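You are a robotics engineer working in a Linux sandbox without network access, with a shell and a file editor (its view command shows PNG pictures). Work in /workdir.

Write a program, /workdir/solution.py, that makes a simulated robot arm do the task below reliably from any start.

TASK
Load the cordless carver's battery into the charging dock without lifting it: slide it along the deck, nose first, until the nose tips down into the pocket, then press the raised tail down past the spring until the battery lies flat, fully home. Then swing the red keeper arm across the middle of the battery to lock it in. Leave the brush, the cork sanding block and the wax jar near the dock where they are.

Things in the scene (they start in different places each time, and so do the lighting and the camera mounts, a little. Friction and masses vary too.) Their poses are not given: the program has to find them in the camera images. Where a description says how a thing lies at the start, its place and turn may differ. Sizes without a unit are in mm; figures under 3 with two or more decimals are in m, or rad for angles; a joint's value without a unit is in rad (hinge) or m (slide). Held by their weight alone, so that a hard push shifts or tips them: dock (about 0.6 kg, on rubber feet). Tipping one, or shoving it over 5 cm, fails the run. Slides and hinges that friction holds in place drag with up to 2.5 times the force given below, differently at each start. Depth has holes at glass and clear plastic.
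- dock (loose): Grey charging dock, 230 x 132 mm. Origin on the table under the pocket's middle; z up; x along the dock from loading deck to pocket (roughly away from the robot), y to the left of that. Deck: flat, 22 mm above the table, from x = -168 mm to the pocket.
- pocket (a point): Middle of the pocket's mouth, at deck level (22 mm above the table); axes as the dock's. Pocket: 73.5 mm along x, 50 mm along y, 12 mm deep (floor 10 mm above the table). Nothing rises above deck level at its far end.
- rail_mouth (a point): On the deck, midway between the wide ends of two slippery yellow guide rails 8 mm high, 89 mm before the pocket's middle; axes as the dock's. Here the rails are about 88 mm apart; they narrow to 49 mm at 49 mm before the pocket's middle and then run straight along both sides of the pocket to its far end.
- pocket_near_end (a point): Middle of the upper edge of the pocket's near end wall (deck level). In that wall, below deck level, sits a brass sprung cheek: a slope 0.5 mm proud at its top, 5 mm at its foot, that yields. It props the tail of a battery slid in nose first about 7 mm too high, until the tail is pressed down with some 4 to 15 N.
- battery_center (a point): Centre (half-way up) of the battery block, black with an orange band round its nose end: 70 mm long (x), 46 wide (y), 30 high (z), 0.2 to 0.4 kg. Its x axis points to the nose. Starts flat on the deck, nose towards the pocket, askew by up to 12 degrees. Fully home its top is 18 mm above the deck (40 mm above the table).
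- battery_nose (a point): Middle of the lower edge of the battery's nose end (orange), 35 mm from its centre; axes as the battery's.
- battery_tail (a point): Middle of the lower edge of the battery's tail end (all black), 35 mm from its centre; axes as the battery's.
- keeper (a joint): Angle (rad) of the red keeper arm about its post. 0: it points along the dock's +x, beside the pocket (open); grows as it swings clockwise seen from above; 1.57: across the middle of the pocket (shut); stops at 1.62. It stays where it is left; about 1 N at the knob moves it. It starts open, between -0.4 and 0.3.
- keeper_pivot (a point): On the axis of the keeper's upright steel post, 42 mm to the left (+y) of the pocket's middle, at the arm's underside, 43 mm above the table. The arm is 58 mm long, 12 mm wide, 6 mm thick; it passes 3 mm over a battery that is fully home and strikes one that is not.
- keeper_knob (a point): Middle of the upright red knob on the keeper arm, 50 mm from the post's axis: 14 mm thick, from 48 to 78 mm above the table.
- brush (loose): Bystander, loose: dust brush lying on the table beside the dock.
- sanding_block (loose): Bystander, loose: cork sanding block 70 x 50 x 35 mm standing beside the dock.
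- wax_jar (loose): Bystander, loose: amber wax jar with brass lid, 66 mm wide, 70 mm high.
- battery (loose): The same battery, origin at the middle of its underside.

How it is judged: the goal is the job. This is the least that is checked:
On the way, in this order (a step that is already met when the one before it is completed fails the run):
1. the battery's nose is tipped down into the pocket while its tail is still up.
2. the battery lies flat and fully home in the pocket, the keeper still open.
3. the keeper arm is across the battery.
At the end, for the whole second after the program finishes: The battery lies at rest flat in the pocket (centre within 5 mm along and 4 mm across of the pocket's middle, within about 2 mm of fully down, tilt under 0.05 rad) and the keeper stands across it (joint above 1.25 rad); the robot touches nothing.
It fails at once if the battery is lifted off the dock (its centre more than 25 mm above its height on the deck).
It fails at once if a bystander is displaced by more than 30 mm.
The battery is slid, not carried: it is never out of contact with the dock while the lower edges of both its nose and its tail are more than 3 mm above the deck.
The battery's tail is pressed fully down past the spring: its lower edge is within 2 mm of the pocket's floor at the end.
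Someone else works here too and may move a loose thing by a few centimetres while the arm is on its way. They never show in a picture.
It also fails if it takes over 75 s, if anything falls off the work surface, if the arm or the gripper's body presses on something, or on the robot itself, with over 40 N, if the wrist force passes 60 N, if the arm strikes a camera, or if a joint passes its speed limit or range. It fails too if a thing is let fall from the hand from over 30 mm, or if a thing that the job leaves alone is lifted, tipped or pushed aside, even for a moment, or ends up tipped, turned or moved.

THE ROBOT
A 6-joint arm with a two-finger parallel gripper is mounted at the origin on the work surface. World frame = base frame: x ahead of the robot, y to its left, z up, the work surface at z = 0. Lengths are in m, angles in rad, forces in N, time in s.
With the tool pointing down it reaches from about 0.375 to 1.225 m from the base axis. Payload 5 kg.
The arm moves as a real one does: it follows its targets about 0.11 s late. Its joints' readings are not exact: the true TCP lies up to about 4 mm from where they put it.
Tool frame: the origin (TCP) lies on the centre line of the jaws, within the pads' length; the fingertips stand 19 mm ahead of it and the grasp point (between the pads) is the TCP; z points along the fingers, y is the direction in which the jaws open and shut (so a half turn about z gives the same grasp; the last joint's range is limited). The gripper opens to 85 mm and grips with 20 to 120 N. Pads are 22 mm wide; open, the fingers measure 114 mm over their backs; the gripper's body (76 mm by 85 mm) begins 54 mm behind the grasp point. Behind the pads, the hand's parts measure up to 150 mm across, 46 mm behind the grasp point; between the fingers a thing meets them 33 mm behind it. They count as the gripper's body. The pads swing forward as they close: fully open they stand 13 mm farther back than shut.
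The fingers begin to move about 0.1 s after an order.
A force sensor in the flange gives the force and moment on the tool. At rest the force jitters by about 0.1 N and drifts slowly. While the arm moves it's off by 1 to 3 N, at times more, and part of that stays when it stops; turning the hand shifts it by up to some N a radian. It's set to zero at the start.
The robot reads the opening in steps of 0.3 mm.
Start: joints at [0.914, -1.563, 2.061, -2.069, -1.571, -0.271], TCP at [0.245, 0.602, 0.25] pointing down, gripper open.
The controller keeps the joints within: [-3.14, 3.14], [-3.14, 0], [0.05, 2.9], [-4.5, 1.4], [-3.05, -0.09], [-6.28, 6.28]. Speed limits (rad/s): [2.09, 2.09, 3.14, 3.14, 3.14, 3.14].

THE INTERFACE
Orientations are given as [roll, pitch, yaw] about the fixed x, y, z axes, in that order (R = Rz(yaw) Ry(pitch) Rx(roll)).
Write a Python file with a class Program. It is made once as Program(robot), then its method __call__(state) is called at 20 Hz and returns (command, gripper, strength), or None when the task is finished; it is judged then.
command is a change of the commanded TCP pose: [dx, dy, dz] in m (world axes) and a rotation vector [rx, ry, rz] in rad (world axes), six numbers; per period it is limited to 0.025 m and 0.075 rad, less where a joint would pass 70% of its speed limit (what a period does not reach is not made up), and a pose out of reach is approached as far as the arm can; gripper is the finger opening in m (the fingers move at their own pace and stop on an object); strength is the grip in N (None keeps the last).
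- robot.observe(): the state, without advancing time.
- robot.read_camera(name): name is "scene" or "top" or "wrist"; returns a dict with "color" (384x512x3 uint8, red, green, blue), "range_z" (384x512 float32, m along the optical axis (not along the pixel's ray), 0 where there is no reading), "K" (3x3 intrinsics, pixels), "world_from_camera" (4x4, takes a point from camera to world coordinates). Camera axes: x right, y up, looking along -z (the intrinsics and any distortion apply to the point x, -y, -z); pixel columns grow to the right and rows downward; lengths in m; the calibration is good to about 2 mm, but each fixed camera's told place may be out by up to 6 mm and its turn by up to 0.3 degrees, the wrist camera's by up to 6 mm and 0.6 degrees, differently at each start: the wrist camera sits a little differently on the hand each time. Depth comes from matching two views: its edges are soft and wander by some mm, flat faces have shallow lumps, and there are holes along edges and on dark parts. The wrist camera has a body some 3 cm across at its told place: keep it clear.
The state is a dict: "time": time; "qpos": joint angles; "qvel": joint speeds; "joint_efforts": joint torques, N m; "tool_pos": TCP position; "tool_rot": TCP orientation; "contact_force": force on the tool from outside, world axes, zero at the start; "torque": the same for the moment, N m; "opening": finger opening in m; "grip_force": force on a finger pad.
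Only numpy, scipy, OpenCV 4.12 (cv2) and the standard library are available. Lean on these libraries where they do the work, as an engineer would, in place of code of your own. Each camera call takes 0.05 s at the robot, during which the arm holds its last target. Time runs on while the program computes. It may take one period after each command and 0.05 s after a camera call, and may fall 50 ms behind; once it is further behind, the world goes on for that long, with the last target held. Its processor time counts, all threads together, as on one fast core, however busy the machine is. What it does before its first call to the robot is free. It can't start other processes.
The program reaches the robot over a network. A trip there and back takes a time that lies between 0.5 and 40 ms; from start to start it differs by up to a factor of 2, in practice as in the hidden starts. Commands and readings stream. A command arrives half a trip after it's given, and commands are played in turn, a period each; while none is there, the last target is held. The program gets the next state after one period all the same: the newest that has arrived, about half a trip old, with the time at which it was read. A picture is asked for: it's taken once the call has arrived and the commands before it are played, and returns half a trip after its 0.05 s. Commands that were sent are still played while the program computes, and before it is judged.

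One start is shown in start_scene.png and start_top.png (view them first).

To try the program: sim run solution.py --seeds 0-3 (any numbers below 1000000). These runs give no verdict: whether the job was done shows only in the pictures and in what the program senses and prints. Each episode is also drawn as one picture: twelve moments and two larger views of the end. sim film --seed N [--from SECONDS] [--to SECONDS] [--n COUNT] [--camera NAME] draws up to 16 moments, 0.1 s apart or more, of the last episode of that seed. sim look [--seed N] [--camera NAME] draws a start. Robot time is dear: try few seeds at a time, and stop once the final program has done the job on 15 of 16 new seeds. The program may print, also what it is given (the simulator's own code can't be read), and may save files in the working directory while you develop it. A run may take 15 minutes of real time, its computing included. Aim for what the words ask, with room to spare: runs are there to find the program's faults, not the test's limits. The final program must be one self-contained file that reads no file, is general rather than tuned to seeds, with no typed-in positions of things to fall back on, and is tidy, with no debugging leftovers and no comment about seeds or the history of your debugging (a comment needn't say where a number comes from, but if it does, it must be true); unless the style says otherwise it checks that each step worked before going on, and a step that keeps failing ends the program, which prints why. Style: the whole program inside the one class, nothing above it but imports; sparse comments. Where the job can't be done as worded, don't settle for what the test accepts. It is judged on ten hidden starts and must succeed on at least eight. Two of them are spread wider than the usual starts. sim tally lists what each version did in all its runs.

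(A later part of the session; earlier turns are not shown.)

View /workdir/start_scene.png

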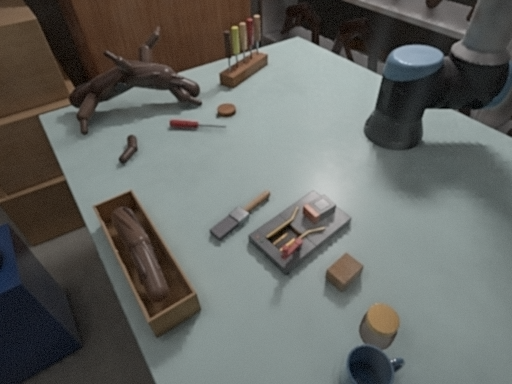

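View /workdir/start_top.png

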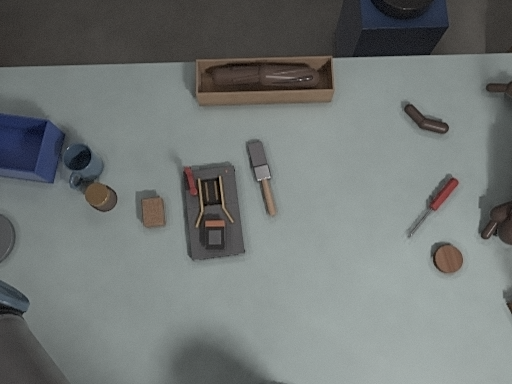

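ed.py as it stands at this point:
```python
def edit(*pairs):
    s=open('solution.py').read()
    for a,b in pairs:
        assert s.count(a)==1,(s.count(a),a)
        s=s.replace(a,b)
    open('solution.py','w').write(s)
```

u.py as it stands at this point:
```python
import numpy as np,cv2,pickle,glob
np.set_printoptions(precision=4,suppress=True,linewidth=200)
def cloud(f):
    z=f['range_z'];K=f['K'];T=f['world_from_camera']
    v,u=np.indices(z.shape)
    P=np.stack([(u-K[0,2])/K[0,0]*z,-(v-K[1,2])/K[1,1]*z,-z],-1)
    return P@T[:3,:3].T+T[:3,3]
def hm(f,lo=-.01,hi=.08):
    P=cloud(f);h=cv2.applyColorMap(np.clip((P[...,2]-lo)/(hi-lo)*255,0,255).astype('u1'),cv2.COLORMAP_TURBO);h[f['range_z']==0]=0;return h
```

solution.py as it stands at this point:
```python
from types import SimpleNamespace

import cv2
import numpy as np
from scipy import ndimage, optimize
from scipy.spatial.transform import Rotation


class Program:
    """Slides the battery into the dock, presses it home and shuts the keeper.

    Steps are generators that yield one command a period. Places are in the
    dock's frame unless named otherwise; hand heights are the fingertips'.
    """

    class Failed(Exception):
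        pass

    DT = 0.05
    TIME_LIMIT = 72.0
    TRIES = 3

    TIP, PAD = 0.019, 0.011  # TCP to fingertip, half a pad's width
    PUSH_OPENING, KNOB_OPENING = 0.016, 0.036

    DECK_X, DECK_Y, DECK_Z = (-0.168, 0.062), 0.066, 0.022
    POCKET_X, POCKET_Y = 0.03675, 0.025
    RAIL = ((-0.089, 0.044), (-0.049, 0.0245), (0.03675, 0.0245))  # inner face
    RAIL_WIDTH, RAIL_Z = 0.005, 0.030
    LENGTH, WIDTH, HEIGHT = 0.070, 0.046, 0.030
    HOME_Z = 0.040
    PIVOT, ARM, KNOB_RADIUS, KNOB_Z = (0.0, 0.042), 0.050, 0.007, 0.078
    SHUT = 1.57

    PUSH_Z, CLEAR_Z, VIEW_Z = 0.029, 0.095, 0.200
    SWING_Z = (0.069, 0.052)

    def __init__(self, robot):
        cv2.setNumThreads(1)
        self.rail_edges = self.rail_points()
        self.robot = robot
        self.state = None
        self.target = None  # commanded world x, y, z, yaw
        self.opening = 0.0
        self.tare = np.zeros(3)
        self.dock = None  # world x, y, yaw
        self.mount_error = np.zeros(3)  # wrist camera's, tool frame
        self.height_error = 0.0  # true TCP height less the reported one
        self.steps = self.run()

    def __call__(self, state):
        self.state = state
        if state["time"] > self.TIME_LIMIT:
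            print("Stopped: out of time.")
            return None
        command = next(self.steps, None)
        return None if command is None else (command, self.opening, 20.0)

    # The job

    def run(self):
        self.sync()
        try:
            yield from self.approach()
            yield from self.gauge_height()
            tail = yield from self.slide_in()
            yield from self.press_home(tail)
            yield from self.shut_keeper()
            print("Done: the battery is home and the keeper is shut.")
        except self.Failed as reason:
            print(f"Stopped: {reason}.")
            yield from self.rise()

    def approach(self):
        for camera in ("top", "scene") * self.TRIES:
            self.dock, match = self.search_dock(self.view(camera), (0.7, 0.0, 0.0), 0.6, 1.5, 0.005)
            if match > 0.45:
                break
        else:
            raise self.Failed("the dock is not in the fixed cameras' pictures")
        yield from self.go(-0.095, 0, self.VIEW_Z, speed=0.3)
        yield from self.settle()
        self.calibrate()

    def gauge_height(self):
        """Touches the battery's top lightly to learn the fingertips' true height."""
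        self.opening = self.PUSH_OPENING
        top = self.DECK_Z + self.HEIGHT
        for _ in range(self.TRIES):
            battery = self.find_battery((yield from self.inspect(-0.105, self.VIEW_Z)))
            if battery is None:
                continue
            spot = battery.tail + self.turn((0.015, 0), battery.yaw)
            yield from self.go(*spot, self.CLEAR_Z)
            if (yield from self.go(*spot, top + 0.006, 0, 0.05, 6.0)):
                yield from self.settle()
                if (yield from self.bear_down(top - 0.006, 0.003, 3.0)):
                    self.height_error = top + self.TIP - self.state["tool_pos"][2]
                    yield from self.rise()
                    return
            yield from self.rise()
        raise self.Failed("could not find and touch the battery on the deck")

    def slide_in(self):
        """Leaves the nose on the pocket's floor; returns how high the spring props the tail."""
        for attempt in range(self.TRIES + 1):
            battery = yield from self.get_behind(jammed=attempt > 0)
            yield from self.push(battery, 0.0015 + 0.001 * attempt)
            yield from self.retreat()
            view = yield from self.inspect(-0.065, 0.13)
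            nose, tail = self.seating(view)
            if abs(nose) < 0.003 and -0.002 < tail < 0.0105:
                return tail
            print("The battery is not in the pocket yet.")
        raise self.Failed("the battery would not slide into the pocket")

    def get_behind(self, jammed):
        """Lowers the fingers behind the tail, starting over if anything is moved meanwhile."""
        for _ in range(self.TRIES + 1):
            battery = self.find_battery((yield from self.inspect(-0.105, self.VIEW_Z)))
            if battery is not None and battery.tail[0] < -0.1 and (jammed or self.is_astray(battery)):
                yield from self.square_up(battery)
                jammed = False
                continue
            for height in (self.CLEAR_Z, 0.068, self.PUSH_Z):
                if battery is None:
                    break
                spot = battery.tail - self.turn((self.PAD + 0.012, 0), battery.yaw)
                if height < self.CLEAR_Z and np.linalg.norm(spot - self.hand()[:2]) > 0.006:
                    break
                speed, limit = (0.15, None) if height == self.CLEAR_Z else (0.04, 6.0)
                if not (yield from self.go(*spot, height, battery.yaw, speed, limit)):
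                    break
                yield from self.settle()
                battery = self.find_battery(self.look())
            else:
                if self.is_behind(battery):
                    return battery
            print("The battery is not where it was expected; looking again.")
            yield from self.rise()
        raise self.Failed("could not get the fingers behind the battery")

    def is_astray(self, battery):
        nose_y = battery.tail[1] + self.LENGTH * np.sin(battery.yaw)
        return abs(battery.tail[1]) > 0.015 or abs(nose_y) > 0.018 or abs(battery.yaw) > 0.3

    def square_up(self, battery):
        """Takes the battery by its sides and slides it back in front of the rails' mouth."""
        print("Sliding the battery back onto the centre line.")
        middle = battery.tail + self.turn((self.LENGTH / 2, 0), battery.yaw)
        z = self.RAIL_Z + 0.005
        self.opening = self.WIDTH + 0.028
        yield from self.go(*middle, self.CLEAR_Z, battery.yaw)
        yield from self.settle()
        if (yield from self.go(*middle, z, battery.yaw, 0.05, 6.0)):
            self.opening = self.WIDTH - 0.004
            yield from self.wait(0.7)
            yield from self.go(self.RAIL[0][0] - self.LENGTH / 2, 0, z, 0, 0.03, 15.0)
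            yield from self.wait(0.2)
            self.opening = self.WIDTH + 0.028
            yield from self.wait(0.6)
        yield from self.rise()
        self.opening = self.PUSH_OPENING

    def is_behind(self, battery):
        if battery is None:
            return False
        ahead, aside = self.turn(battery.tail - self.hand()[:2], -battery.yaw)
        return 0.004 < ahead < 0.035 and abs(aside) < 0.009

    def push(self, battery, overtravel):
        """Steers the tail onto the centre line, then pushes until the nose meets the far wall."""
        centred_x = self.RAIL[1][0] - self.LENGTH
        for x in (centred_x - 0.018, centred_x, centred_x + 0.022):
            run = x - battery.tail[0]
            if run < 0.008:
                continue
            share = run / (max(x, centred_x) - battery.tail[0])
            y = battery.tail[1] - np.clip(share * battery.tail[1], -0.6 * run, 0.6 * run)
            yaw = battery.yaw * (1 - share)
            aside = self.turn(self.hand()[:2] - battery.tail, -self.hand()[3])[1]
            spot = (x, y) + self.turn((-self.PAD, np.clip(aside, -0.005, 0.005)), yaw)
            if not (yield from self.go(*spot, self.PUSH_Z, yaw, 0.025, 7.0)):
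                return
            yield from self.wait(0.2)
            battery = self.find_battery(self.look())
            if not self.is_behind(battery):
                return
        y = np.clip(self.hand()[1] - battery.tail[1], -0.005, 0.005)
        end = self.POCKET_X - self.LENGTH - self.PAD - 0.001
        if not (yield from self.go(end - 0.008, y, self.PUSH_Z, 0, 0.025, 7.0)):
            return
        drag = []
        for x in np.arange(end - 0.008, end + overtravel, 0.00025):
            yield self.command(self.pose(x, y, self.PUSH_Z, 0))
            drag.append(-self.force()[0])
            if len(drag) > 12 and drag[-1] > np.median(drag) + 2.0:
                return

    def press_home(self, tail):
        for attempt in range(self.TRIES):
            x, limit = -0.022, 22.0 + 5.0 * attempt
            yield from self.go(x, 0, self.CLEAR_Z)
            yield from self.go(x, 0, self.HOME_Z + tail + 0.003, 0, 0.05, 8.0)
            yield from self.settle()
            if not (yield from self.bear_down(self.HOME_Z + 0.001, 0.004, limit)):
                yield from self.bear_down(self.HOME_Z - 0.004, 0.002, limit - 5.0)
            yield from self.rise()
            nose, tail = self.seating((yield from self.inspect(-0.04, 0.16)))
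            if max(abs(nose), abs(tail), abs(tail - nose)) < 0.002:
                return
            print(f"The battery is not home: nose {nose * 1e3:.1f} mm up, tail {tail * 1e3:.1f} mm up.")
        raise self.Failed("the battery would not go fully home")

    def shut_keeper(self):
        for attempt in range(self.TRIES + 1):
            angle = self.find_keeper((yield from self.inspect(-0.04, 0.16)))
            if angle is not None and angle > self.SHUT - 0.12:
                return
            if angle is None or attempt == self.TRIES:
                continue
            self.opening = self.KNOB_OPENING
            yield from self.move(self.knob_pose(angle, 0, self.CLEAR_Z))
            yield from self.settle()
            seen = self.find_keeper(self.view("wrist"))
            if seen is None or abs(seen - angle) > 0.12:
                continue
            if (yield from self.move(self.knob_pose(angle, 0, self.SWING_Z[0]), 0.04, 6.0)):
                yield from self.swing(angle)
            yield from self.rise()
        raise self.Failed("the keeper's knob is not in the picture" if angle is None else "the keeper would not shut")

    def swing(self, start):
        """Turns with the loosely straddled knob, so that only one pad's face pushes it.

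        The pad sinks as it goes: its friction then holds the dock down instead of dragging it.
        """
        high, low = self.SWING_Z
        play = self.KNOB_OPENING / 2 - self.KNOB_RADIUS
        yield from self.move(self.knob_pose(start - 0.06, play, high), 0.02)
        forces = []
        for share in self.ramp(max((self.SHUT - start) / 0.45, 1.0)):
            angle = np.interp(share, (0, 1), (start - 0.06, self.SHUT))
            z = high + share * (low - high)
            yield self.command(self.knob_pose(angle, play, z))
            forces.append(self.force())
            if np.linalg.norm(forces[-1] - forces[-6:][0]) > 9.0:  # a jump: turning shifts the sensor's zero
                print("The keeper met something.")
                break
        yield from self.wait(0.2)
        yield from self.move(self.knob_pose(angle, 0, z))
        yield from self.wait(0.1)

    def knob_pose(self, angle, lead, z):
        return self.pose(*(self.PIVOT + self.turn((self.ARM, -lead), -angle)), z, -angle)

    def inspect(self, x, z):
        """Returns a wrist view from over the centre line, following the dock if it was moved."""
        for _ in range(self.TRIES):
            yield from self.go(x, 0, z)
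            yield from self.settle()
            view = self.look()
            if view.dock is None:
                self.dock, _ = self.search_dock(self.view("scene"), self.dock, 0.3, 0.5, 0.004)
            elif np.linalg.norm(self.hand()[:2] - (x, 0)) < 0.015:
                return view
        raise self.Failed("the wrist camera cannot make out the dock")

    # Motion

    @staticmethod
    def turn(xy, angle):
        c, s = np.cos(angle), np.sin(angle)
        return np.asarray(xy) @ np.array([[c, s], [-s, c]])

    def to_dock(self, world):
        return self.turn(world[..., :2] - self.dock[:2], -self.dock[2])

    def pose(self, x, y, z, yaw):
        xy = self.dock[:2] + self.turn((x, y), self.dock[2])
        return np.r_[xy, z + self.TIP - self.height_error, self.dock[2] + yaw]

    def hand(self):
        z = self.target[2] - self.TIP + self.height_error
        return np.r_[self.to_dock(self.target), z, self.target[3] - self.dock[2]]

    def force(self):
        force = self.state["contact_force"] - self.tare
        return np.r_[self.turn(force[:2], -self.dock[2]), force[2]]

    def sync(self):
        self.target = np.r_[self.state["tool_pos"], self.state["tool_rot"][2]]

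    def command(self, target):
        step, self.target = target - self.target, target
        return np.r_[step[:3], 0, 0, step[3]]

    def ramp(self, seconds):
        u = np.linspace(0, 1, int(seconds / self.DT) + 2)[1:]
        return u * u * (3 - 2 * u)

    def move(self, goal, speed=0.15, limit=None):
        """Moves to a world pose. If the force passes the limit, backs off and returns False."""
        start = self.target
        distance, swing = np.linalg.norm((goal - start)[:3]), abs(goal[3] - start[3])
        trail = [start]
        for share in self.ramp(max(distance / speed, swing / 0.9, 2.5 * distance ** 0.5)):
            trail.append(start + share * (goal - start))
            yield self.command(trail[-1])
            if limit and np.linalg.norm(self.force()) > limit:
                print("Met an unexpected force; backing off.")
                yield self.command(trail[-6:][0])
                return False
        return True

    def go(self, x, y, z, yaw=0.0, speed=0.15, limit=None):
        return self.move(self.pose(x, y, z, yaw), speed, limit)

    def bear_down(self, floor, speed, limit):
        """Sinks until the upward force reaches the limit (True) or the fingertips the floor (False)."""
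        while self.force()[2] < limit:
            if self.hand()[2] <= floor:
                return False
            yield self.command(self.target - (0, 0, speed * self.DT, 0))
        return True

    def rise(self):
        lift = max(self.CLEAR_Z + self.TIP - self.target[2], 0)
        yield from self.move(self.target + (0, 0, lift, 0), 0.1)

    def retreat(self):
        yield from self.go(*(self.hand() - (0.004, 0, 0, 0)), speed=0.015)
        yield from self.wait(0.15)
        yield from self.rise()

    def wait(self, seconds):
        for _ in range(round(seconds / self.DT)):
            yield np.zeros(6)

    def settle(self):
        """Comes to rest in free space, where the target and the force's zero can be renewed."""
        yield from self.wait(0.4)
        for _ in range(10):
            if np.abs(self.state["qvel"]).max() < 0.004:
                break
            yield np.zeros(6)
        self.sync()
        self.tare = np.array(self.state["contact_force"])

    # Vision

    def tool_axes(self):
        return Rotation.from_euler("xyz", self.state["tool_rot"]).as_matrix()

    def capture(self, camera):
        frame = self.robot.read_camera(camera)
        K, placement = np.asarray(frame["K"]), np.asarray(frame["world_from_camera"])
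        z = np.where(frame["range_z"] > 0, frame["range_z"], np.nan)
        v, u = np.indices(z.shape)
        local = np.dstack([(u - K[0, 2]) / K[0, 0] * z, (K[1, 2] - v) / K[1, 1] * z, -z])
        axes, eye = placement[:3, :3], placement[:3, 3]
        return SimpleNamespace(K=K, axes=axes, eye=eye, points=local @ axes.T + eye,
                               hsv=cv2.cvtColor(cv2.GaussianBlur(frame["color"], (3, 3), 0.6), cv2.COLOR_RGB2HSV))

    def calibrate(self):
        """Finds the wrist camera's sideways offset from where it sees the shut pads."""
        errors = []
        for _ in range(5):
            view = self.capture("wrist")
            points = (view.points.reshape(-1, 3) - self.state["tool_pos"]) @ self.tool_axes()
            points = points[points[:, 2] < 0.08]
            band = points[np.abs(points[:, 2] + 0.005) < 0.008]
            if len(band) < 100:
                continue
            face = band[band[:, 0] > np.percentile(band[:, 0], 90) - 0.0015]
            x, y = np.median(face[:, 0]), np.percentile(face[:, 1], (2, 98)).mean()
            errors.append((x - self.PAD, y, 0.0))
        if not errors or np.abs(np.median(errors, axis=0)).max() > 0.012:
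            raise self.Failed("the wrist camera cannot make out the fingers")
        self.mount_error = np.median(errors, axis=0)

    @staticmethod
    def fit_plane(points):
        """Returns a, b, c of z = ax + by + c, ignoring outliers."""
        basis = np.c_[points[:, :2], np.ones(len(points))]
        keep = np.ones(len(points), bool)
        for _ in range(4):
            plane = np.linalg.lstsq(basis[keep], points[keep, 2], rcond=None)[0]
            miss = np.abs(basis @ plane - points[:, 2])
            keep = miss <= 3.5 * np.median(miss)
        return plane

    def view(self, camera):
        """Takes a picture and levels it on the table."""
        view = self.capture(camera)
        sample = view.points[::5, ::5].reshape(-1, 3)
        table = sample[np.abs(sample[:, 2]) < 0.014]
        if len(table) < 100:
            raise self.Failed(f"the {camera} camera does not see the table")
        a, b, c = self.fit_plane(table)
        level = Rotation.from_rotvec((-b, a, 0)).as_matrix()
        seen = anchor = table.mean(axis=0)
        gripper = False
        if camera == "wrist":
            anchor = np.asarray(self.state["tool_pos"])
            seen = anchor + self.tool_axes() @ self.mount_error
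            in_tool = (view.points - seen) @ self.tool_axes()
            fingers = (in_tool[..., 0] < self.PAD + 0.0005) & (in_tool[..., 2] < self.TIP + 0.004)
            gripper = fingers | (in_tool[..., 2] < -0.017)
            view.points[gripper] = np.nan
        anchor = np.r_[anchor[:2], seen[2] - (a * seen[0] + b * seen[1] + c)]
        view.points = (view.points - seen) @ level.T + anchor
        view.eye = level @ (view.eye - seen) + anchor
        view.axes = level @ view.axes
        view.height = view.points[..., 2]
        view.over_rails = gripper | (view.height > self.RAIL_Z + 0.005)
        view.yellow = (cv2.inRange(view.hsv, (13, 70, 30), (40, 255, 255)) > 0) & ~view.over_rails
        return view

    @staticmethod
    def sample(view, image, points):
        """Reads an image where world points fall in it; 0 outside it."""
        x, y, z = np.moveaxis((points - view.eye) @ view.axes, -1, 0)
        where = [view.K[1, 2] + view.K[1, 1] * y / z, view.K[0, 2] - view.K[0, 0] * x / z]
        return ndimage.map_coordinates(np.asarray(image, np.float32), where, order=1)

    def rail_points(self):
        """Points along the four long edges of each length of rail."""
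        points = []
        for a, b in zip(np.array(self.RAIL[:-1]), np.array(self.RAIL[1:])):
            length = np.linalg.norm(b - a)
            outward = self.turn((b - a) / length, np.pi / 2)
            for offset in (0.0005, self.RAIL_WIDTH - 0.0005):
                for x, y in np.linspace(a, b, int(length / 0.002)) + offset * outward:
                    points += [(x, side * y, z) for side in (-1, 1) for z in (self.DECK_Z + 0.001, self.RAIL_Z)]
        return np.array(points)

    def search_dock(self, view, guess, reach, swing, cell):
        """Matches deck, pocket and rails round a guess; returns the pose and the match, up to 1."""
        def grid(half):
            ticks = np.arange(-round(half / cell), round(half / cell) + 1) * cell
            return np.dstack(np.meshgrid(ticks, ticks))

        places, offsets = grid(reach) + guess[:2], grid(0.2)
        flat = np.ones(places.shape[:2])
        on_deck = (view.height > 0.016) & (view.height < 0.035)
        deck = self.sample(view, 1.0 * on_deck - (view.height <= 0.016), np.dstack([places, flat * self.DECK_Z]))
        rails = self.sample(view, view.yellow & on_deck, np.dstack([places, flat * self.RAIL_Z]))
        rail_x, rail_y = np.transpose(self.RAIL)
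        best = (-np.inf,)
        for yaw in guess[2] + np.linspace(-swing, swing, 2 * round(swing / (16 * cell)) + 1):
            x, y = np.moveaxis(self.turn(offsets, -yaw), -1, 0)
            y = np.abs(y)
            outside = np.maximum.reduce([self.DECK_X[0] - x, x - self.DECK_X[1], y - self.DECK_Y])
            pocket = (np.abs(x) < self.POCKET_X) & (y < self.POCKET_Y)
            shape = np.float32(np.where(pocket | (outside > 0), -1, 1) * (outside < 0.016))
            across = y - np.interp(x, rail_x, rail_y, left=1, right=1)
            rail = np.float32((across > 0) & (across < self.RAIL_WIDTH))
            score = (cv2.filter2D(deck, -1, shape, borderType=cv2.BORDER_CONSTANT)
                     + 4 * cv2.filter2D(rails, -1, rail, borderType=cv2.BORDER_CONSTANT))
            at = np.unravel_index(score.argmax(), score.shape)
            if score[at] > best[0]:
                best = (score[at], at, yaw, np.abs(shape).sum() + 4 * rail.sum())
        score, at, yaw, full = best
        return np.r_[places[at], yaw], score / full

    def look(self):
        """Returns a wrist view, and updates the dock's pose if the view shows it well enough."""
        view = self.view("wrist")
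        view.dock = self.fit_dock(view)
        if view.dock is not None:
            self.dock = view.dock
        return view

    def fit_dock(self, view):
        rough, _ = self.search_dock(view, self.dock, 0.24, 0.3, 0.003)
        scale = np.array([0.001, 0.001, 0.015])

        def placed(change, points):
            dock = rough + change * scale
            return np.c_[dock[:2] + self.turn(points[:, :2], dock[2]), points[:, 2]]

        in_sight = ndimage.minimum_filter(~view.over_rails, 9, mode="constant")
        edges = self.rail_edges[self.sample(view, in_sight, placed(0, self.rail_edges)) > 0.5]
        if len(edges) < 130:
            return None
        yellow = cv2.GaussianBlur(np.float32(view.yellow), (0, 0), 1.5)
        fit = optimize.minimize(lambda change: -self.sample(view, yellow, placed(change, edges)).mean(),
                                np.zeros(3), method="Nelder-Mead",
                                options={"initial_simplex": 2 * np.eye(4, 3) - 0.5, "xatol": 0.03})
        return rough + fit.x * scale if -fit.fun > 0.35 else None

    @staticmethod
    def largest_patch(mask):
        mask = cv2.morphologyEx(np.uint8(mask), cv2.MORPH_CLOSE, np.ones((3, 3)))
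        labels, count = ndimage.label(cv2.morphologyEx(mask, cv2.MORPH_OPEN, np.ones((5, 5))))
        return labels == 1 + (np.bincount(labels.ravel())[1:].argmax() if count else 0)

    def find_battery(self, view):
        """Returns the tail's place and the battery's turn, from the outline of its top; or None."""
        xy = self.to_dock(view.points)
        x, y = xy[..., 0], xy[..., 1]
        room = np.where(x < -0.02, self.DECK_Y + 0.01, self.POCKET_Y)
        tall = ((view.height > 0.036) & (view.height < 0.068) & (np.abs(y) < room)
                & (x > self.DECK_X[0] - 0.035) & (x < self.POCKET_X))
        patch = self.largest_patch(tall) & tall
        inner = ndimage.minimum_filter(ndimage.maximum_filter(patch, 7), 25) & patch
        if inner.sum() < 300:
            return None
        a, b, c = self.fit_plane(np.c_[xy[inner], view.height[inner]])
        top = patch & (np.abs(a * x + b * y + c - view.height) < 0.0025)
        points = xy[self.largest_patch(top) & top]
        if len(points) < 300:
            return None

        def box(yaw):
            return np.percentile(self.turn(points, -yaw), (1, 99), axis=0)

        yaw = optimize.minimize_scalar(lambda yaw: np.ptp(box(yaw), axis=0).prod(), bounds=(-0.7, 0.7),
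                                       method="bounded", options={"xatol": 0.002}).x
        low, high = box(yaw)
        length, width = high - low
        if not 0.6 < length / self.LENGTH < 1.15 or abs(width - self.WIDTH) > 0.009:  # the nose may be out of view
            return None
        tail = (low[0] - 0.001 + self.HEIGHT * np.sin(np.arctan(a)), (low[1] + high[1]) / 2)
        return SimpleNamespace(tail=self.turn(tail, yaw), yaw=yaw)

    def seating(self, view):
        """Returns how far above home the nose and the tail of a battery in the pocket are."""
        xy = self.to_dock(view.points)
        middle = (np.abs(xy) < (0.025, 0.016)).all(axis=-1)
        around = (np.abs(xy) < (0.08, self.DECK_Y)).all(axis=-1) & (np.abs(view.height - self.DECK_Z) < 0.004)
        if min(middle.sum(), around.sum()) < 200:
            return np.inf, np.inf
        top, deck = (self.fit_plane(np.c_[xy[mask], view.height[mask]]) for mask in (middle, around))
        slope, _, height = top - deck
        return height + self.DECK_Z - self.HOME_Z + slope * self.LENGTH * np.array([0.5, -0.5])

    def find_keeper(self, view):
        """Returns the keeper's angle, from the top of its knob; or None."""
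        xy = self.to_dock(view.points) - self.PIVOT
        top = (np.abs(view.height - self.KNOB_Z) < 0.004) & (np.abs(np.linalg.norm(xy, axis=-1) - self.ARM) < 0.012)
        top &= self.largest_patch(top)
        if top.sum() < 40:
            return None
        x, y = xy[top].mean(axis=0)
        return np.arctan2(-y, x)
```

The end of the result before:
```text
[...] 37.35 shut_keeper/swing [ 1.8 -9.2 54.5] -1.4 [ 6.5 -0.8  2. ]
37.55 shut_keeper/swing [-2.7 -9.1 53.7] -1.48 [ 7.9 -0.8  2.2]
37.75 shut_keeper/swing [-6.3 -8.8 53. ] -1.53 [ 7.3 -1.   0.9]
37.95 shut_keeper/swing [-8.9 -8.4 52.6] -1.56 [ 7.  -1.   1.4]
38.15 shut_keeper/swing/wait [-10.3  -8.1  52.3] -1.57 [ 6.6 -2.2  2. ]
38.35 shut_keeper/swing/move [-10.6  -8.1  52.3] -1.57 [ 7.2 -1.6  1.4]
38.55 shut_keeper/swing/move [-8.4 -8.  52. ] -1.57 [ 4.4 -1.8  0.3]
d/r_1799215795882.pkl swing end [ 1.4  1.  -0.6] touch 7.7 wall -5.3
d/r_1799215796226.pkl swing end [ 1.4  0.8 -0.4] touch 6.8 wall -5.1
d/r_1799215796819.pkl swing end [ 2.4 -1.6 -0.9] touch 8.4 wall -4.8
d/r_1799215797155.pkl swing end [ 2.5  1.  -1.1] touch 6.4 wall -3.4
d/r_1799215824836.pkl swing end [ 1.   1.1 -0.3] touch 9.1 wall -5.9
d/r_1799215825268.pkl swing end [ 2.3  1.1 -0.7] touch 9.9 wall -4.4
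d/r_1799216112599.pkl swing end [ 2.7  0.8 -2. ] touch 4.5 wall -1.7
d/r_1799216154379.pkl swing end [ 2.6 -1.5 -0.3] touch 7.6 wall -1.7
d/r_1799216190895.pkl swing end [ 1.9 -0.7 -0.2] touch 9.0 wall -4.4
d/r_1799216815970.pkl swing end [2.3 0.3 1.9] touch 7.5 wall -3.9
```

```bash
cd /workdir; python3 - <<'E'
from ed import edit
edit(
('''            tail = yield from self.slide_in()
            yield from self.press_home(tail)
            yield from self.shut_keeper()
            print("Done: the battery is home and the keeper is shut.")
''','''            place = self.dock[:2]
            tail = yield from self.slide_in()
            print(f"Nose in the pocket, tail {tail * 1e3:.1f} mm up.")
            tail = yield from self.press_home(tail)
            print(f"Battery home, tail {tail * 1e3:.1f} mm up.")
            angle = yield from self.shut_keeper()
            shift = np.linalg.norm(self.dock[:2] - place)
            print(f"Done: keeper shut at {angle:.2f} rad; the dock shifted {shift * 1e3:.0f} mm.")
'''),
('''< 0.002:
                return
''','''< 0.002:
                return tail
'''),
('''self.SHUT - 0.12:
                return
''','''self.SHUT - 0.12:
                return angle
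'''),
('''            yield from self.go(x, 0, self.HOME_Z + tail + 0.003, 0, 0.05, 8.0)
            yield from self.settle()
            if not (yield from self.bear_down(self.HOME_Z + 0.001, 0.004, limit)):
                yield from self.bear_down(self.HOME_Z - 0.004, 0.002, limit - 5.0)
''','''            if (yield from self.go(x, 0, self.HOME_Z + tail + 0.003, 0, 0.05, 8.0)):
                yield from self.settle()
                if not (yield from self.bear_down(self.HOME_Z + 0.001, 0.004, limit)):
                    yield from self.bear_down(self.HOME_Z - 0.004, 0.002, limit - 5.0)
'''),
('''            return np.inf, np.inf
''','''            raise self.Failed("the wrist camera gives no depth at the pocket")
'''),
)
E
sim run solution.py --seeds 100-115
```

```text
seed 100: ran (42.19 s, 0.78 s of it while the program computed)
  peaks (forces smoothed over 0.04 s; joint_speed as a share of its limit): {'wrist_N': 22.27, 'joint_speed': 0.51}
  printed:
    Nose in the pocket, tail 7.0 mm up.
    Battery home, tail 0.5 mm up.
    Done: keeper shut at 1.54 rad; the dock shifted 1 mm.
seed 101: ran (41.93 s, 0.69 s of it while the program computed)
  peaks (forces smoothed over 0.04 s; joint_speed as a share of its limit): {'wrist_N': 23.09, 'joint_speed': 0.43}
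  printed:
    Nose in the pocket, tail 6.8 mm up.
    Battery home, tail 0.4 mm up.
    Done: keeper shut at 1.55 rad; the dock shifted 0 mm.
seed 102: ran (42.33 s, 0.78 s of it while the program computed)
  peaks (forces smoothed over 0.04 s; joint_speed as a share of its limit): {'wrist_N': 20.88, 'joint_speed': 0.45}
  printed:
    Nose in the pocket, tail 6.7 mm up.
    Battery home, tail 0.5 mm up.
    Done: keeper shut at 1.55 rad; the dock shifted 1 mm.
seed 103: ran (42.21 s, 0.65 s of it while the program computed)
  peaks (forces smoothed over 0.04 s; joint_speed as a share of its limit): {'wrist_N': 21.46, 'joint_speed': 0.49}
  printed:
    Nose in the pocket, tail 7.2 mm up.
    Battery home, tail 0.7 mm up.
    Done: keeper shut at 1.55 rad; the dock shifted 1 mm.
seed 104: ran (42.18 s, 0.77 s of it while the program computed)
  peaks (forces smoothed over 0.04 s; joint_speed as a share of its limit): {'wrist_N': 20.42, 'joint_speed': 0.46}
  printed:
    Nose in the pocket, tail 6.9 mm up.
    Battery home, tail 0.5 mm up.
    Done: keeper shut at 1.54 rad; the dock shifted 1 mm.
seed 105: ran (42.37 s, 0.61 s of it while the program computed)
  peaks (forces smoothed over 0.04 s; joint_speed as a share of its limit): {'wrist_N': 22.79, 'joint_speed': 0.43}
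  printed:
    Nose in the pocket, tail 6.9 mm up.
    Battery home, tail 0.4 mm up.
    Done: keeper shut at 1.56 rad; the dock shifted 0 mm.
seed 106: ran (40.9 s, 0.68 s of it while the program computed)
  peaks (forces smoothed over 0.04 s; joint_speed as a share of its limit): {'wrist_N': 20.65, 'joint_speed': 0.47}
  printed:
    Nose in the pocket, tail 6.5 mm up.
    Battery home, tail 0.7 mm up.
    Done: keeper shut at 1.55 rad; the dock shifted 0 mm.
seed 107: ran (41.01 s, 0.67 s of it while the program computed)
  peaks (forces smoothed over 0.04 s; joint_speed as a share of its limit): {'wrist_N': 22.13, 'joint_speed': 0.42}
  printed:
    Nose in the pocket, tail 7.2 mm up.
    Battery home, tail 0.6 mm up.
    Done: keeper shut at 1.54 rad; the dock shifted 1 mm.
seed 108: ran (42.87 s, 0.77 s of it while the program computed)
  peaks (forces smoothed over 0.04 s; joint_speed as a share of its limit): {'wrist_N': 23.45, 'joint_speed': 0.46}
  printed:
    Nose in the pocket, tail 6.8 mm up.
    Battery home, tail 0.5 mm up.
    Done: keeper shut at 1.54 rad; the dock shifted 1 mm.
seed 109: ran (41.43 s, 0.63 s of it while the program computed)
  peaks (forces smoothed over 0.04 s; joint_speed as a share of its limit): {'wrist_N': 21.19, 'joint_speed': 0.42}
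  printed:
    Nose in the pocket, tail 7.0 mm up.
    Battery home, tail 0.5 mm up.
    Done: keeper shut at 1.56 rad; the dock shifted 1 mm.
seed 110: ran (42.14 s, 0.68 s of it while the program computed)
  peaks (forces smoothed over 0.04 s; joint_speed as a share of its limit): {'wrist_N': 22.07, 'joint_speed': 0.45}
  printed:
    Nose in the pocket, tail 7.2 mm up.
    Battery home, tail 0.6 mm up.
    Done: keeper shut at 1.54 rad; the dock shifted 1 mm.
seed 111: ran (42.58 s, 0.55 s of it while the program computed)
  peaks (forces smoothed over 0.04 s; joint_speed as a share of its limit): {'wrist_N': 20.7, 'joint_speed': 0.47}
  printed:
    Nose in the pocket, tail 7.3 mm up.
    Battery home, tail 0.4 mm up.
    Done: keeper shut at 1.55 rad; the dock shifted 1 mm.
seed 112: ran (42.23 s, 0.62 s of it while the program computed)
  peaks (forces smoothed over 0.04 s; joint_speed as a share of its limit): {'wrist_N': 22.85, 'joint_speed': 0.41}
  printed:
    Nose in the pocket, tail 7.1 mm up.
    Battery home, tail 0.4 mm up.
    Done: keeper shut at 1.55 rad; the dock shifted 0 mm.
seed 113: ran (41.22 s, 0.55 s of it while the program computed)
  peaks (forces smoothed over 0.04 s; joint_speed as a share of its limit): {'wrist_N': 21.61, 'joint_speed': 0.5}
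  printed:
    Nose in the pocket, tail 6.8 mm up.
    Battery home, tail 0.6 mm up.
    Done: keeper shut at 1.55 rad; the dock shifted 1 mm.
seed 114: ran (41.77 s, 0.53 s of it while the program computed)
  peaks (forces smoothed over 0.04 s; joint_speed as a share of its limit): {'wrist_N': 19.02, 'joint_speed': 0.44}
  printed:
    Nose in the pocket, tail 7.5 mm up.
    Battery home, tail 0.5 mm up.
    Done: keeper shut at 1.55 rad; the dock shifted 1 mm.
seed 115: ran (43.4 s, 0.68 s of it while the program computed)
  peaks (forces smoothed over 0.04 s; joint_speed as a share of its limit): {'wrist_N': 21.85, 'joint_speed': 0.48}
  printed:
    Nose in the pocket, tail 7.3 mm up.
    Battery home, tail 0.6 mm up.
    Done: keeper shut at 1.55 rad; the dock shifted 0 mm.
seed 100 drawn, picture: /workdir/pics/film_33_100.png
seed 101 drawn, picture: /workdir/pics/film_33_101.png
seed 102 drawn, picture: /workdir/pics/film_33_102.png
seed 103 drawn, picture: /workdir/pics/film_33_103.png
seed 104 drawn, picture: /workdir/pics/film_33_104.png
seed 105 drawn, picture: /workdir/pics/film_33_105.png
seed 106 drawn, picture: /workdir/pics/film_33_106.png
seed 107 drawn, picture: /workdir/pics/film_33_107.png
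seed 108 drawn, picture: /workdir/pics/film_33_108.png
seed 109 drawn, picture: /workdir/pics/film_33_109.png
seed 110 drawn, picture: /workdir/pics/film_33_110.png
seed 111 drawn, picture: /workdir/pics/film_33_111.png
seed 112 drawn, picture: /workdir/pics/film_33_112.png
seed 113 drawn, picture: /workdir/pics/film_33_113.png
seed 114 drawn, picture: /workdir/pics/film_33_114.png
seed 115 drawn, picture: /workdir/pics/film_33_115.png
16 run
```

```bash
cd /workdir; python3 -c "
from u import *
I=[cv2.imread(f'pics/film_33_{s}.png') for s in range(100,116)]
g=lambda R:np.vstack([np.hstack(R[i:i+4]) for i in range(0,16,4)])
cv2.imwrite('m.png',g([cv2.resize(i[675:,:600],(400,300),interpolation=3) for i in I]))
G=lambda a:cv2.cvtColor(a,6)
cv2.imwrite('m2.png',g([cv2.resize(np.dstack([G(i[450:675,900:]),G(i[450:675,900:]),G(i[:225,:300])])[75:,60:260],(400,300)) for i in I]))"; sim tally; sed -n 1,235p solution.py
```

View /workdir/m.png

View /workdir/m2.png

```text
version 1, p0.py: 2 runs, on seeds 0-1; peak wrist force 0 N, highest fall 0 mm, largest shift of a thing to be left alone 0 mm
version 2, p1.py: 4 runs, on seeds 0-3; peak wrist force 2 N, highest fall 0 mm, largest shift of a thing to be left alone 0 mm
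version 3, dbg.py: 1 runs, on seeds 3; peak wrist force 28 N, highest fall 0 mm, largest shift of a thing to be left alone 0 mm
version 4, dbg.py: 6 runs, on seeds 4-9; peak wrist force 23 N, highest fall 0 mm, largest shift of a thing to be left alone 0 mm
version 5, inj_run.py: 1 runs, on seeds 10; peak wrist force 22 N, highest fall 0 mm, largest shift of a thing to be left alone 0 mm
version 6, inj_run.py: 1 runs, on seeds 11; peak wrist force 21 N, highest fall 0 mm, largest shift of a thing to be left alone 0 mm
version 7, inj_run.py: 1 runs, on seeds 12; peak wrist force 22 N, highest fall 0 mm, largest shift of a thing to be left alone 0 mm
version 8, dbg.py: 1 runs, on seeds 10; peak wrist force 21 N, highest fall 0 mm, largest shift of a thing to be left alone 0 mm
version 9, solution.py as it stands: 16 runs, on seeds 100-115; peak wrist force 23 N, highest fall 0 mm, largest shift of a thing to be left alone 0 mm
from types import SimpleNamespace

import cv2
import numpy as np
from scipy import ndimage, optimize
from scipy.spatial.transform import Rotation


class Program:
    """Slides the battery into the dock, presses it home and shuts the keeper.

    Steps are generators that yield one command a period. Places are in the
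    dock's frame unless named otherwise; hand heights are the fingertips'.
    """

    class Failed(Exception):
        pass

    DT = 0.05
    TIME_LIMIT = 72.0
    TRIES = 3

    TIP, PAD = 0.019, 0.011  # TCP to fingertip, half a pad's width
    PUSH_OPENING, KNOB_OPENING = 0.016, 0.036

    DECK_X, DECK_Y, DECK_Z = (-0.168, 0.062), 0.066, 0.022
    POCKET_X, POCKET_Y = 0.03675, 0.025
    RAIL = ((-0.089, 0.044), (-0.049, 0.0245), (0.03675, 0.0245))  # inner face
    RAIL_WIDTH, RAIL_Z = 0.005, 0.030
    LENGTH, WIDTH, HEIGHT = 0.070, 0.046, 0.030
    HOME_Z = 0.040
    PIVOT, ARM, KNOB_RADIUS, KNOB_Z = (0.0, 0.042), 0.050, 0.007, 0.078
    SHUT = 1.57

    PUSH_Z, CLEAR_Z, VIEW_Z = 0.029, 0.095, 0.200
    SWING_Z = (0.069, 0.052)

    def __init__(self, robot):
        cv2.setNumThreads(1)
        self.rail_edges = self.rail_points()
        self.robot = robot
        self.state = None
        self.target = None  # commanded world x, y, z, yaw
        self.opening = 0.0
        self.tare = np.zeros(3)
        self.dock = None  # world x, y, yaw
        self.mount_error = np.zeros(3)  # wrist camera's, tool frame
        self.height_error = 0.0  # true TCP height less the reported one
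        self.steps = self.run()

    def __call__(self, state):
        self.state = state
        if state["time"] > self.TIME_LIMIT:
            print("Stopped: out of time.")
            return None
        command = next(self.steps, None)
        return None if command is None else (command, self.opening, 20.0)

    # The job

    def run(self):
        self.sync()
        try:
            yield from self.approach()
            yield from self.gauge_height()
            place = self.dock[:2]
            tail = yield from self.slide_in()
            print(f"Nose in the pocket, tail {tail * 1e3:.1f} mm up.")
            tail = yield from self.press_home(tail)
            print(f"Battery home, tail {tail * 1e3:.1f} mm up.")
            angle = yield from self.shut_keeper()
            shift = np.linalg.norm(self.dock[:2] - place)
            print(f"Done: keeper shut at {angle:.2f} rad; the dock shifted {shift * 1e3:.0f} mm.")
        except self.Failed as reason:
            print(f"Stopped: {reason}.")
            yield from self.rise()

    def approach(self):
        for camera in ("top", "scene") * self.TRIES:
            self.dock, match = self.search_dock(self.view(camera), (0.7, 0.0, 0.0), 0.6, 1.5, 0.005)
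            if match > 0.45:
                break
        else:
            raise self.Failed("the dock is not in the fixed cameras' pictures")
        yield from self.go(-0.095, 0, self.VIEW_Z, speed=0.3)
        yield from self.settle()
        self.calibrate()

    def gauge_height(self):
        """Touches the battery's top lightly to learn the fingertips' true height."""
        self.opening = self.PUSH_OPENING
        top = self.DECK_Z + self.HEIGHT
        for _ in range(self.TRIES):
            battery = self.find_battery((yield from self.inspect(-0.105, self.VIEW_Z)))
            if battery is None:
                continue
            spot = battery.tail + self.turn((0.015, 0), battery.yaw)
            yield from self.go(*spot, self.CLEAR_Z)
            if (yield from self.go(*spot, top + 0.006, 0, 0.05, 6.0)):
                yield from self.settle()
                if (yield from self.bear_down(top - 0.006, 0.003, 3.0)):
                    self.height_error = top + self.TIP - self.state["tool_pos"][2]
                    yield from self.rise()
                    return
            yield from self.rise()
        raise self.Failed("could not find and touch the battery on the deck")

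    def slide_in(self):
        """Leaves the nose on the pocket's floor; returns how high the spring props the tail."""
        for attempt in range(self.TRIES + 1):
            battery = yield from self.get_behind(jammed=attempt > 0)
            yield from self.push(battery, 0.0015 + 0.001 * attempt)
            yield from self.retreat()
            view = yield from self.inspect(-0.065, 0.13)
            nose, tail = self.seating(view)
            if abs(nose) < 0.003 and -0.002 < tail < 0.0105:
                return tail
            print("The battery is not in the pocket yet.")
        raise self.Failed("the battery would not slide into the pocket")

    def get_behind(self, jammed):
        """Lowers the fingers behind the tail, starting over if anything is moved meanwhile."""
        for _ in range(self.TRIES + 1):
            battery = self.find_battery((yield from self.inspect(-0.105, self.VIEW_Z)))
            if battery is not None and battery.tail[0] < -0.1 and (jammed or self.is_astray(battery)):
                yield from self.square_up(battery)
                jammed = False
                continue
            for height in (self.CLEAR_Z, 0.068, self.PUSH_Z):
                if battery is None:
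                    break
                spot = battery.tail - self.turn((self.PAD + 0.012, 0), battery.yaw)
                if height < self.CLEAR_Z and np.linalg.norm(spot - self.hand()[:2]) > 0.006:
                    break
                speed, limit = (0.15, None) if height == self.CLEAR_Z else (0.04, 6.0)
                if not (yield from self.go(*spot, height, battery.yaw, speed, limit)):
                    break
                yield from self.settle()
                battery = self.find_battery(self.look())
            else:
                if self.is_behind(battery):
                    return battery
            print("The battery is not where it was expected; looking again.")
            yield from self.rise()
        raise self.Failed("could not get the fingers behind the battery")

    def is_astray(self, battery):
        nose_y = battery.tail[1] + self.LENGTH * np.sin(battery.yaw)
        return abs(battery.tail[1]) > 0.015 or abs(nose_y) > 0.018 or abs(battery.yaw) > 0.3

    def square_up(self, battery):
        """Takes the battery by its sides and slides it back in front of the rails' mouth."""
        print("Sliding the battery back onto the centre line.")
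        middle = battery.tail + self.turn((self.LENGTH / 2, 0), battery.yaw)
        z = self.RAIL_Z + 0.005
        self.opening = self.WIDTH + 0.028
        yield from self.go(*middle, self.CLEAR_Z, battery.yaw)
        yield from self.settle()
        if (yield from self.go(*middle, z, battery.yaw, 0.05, 6.0)):
            self.opening = self.WIDTH - 0.004
            yield from self.wait(0.7)
            yield from self.go(self.RAIL[0][0] - self.LENGTH / 2, 0, z, 0, 0.03, 15.0)
            yield from self.wait(0.2)
            self.opening = self.WIDTH + 0.028
            yield from self.wait(0.6)
        yield from self.rise()
        self.opening = self.PUSH_OPENING

    def is_behind(self, battery):
        if battery is None:
            return False
        ahead, aside = self.turn(battery.tail - self.hand()[:2], -battery.yaw)
        return 0.004 < ahead < 0.035 and abs(aside) < 0.009

    def push(self, battery, overtravel):
        """Steers the tail onto the centre line, then pushes until the nose meets the far wall."""
        centred_x = self.RAIL[1][0] - self.LENGTH
        for x in (centred_x - 0.018, centred_x, centred_x + 0.022):
            run = x - battery.tail[0]
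            if run < 0.008:
                continue
            share = run / (max(x, centred_x) - battery.tail[0])
            y = battery.tail[1] - np.clip(share * battery.tail[1], -0.6 * run, 0.6 * run)
            yaw = battery.yaw * (1 - share)
            aside = self.turn(self.hand()[:2] - battery.tail, -self.hand()[3])[1]
            spot = (x, y) + self.turn((-self.PAD, np.clip(aside, -0.005, 0.005)), yaw)
            if not (yield from self.go(*spot, self.PUSH_Z, yaw, 0.025, 7.0)):
                return
            yield from self.wait(0.2)
            battery = self.find_battery(self.look())
            if not self.is_behind(battery):
                return
        y = np.clip(self.hand()[1] - battery.tail[1], -0.005, 0.005)
        end = self.POCKET_X - self.LENGTH - self.PAD - 0.001
        if not (yield from self.go(end - 0.008, y, self.PUSH_Z, 0, 0.025, 7.0)):
            return
        drag = []
        for x in np.arange(end - 0.008, end + overtravel, 0.00025):
            yield self.command(self.pose(x, y, self.PUSH_Z, 0))
            drag.append(-self.force()[0])
            if len(drag) > 12 and drag[-1] > np.median(drag) + 2.0:
                return

    def press_home(self, tail):
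        for attempt in range(self.TRIES):
            x, limit = -0.022, 22.0 + 5.0 * attempt
            yield from self.go(x, 0, self.CLEAR_Z)
            if (yield from self.go(x, 0, self.HOME_Z + tail + 0.003, 0, 0.05, 8.0)):
                yield from self.settle()
                if not (yield from self.bear_down(self.HOME_Z + 0.001, 0.004, limit)):
                    yield from self.bear_down(self.HOME_Z - 0.004, 0.002, limit - 5.0)
            yield from self.rise()
            nose, tail = self.seating((yield from self.inspect(-0.04, 0.16)))
            if max(abs(nose), abs(tail), abs(tail - nose)) < 0.002:
                return tail
            print(f"The battery is not home: nose {nose * 1e3:.1f} mm up, tail {tail * 1e3:.1f} mm up.")
        raise self.Failed("the battery would not go fully home")

    def shut_keeper(self):
        for attempt in range(self.TRIES + 1):
            angle = self.find_keeper((yield from self.inspect(-0.04, 0.16)))
            if angle is not None and angle > self.SHUT - 0.12:
                return angle
            if angle is None or attempt == self.TRIES:
                continue
            self.opening = self.KNOB_OPENING
            yield from self.move(self.knob_pose(angle, 0, self.CLEAR_Z))
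            yield from self.settle()
            seen = self.find_keeper(self.view("wrist"))
            if seen is None or abs(seen - angle) > 0.12:
                continue
            if (yield from self.move(self.knob_pose(angle, 0, self.SWING_Z[0]), 0.04, 6.0)):
                yield from self.swing(angle)
            yield from self.rise()
        raise self.Failed("the keeper's knob is not in the picture" if angle is None else "the keeper would not shut")
```

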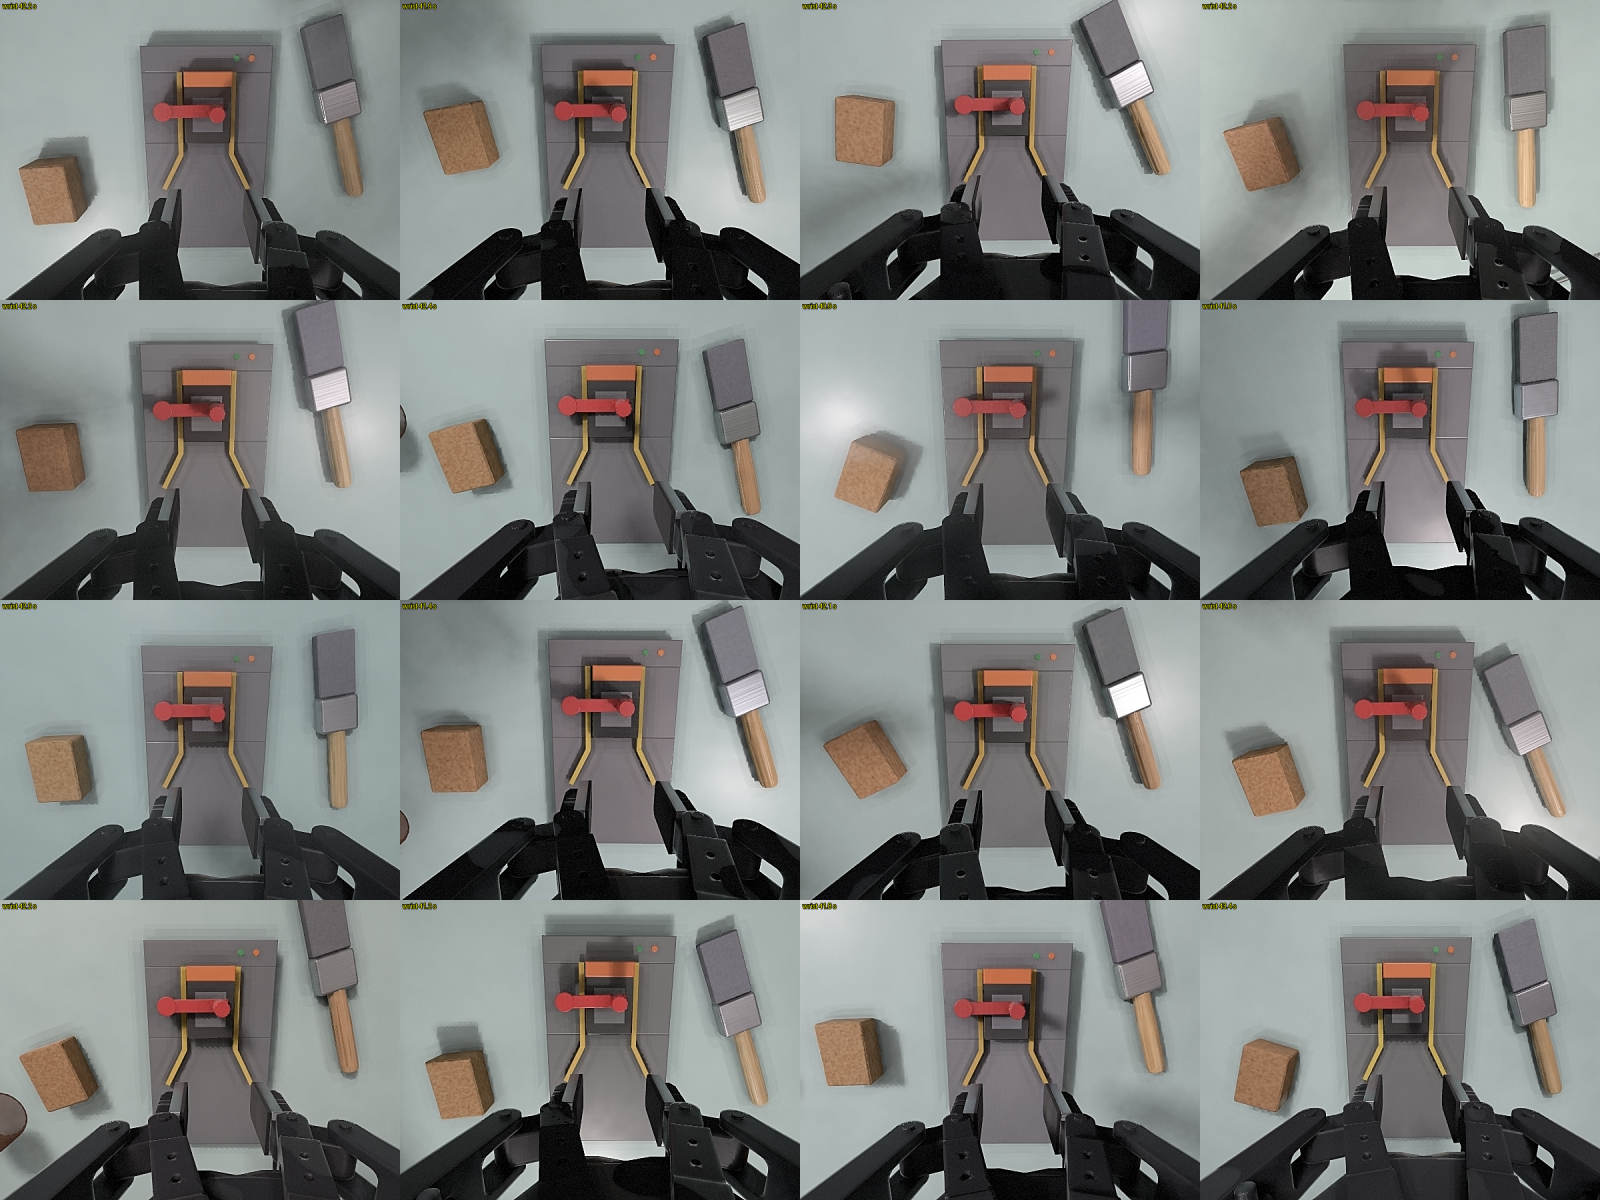

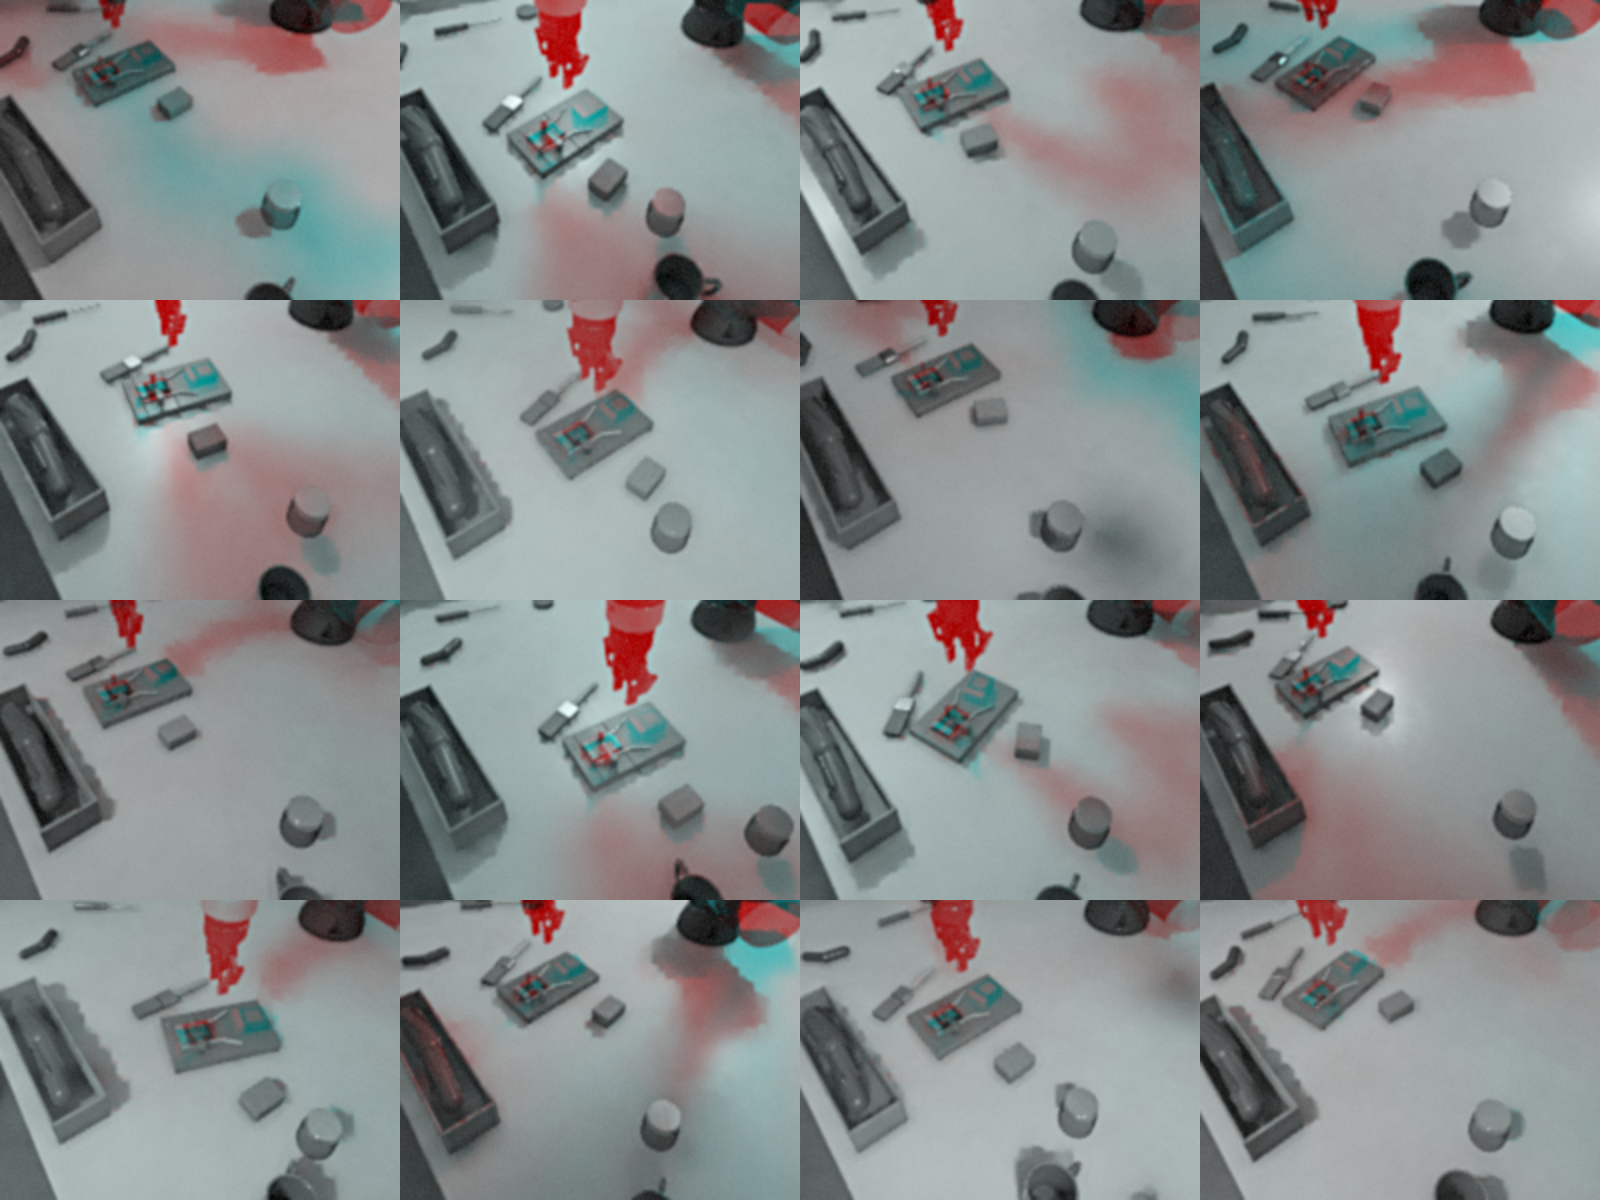

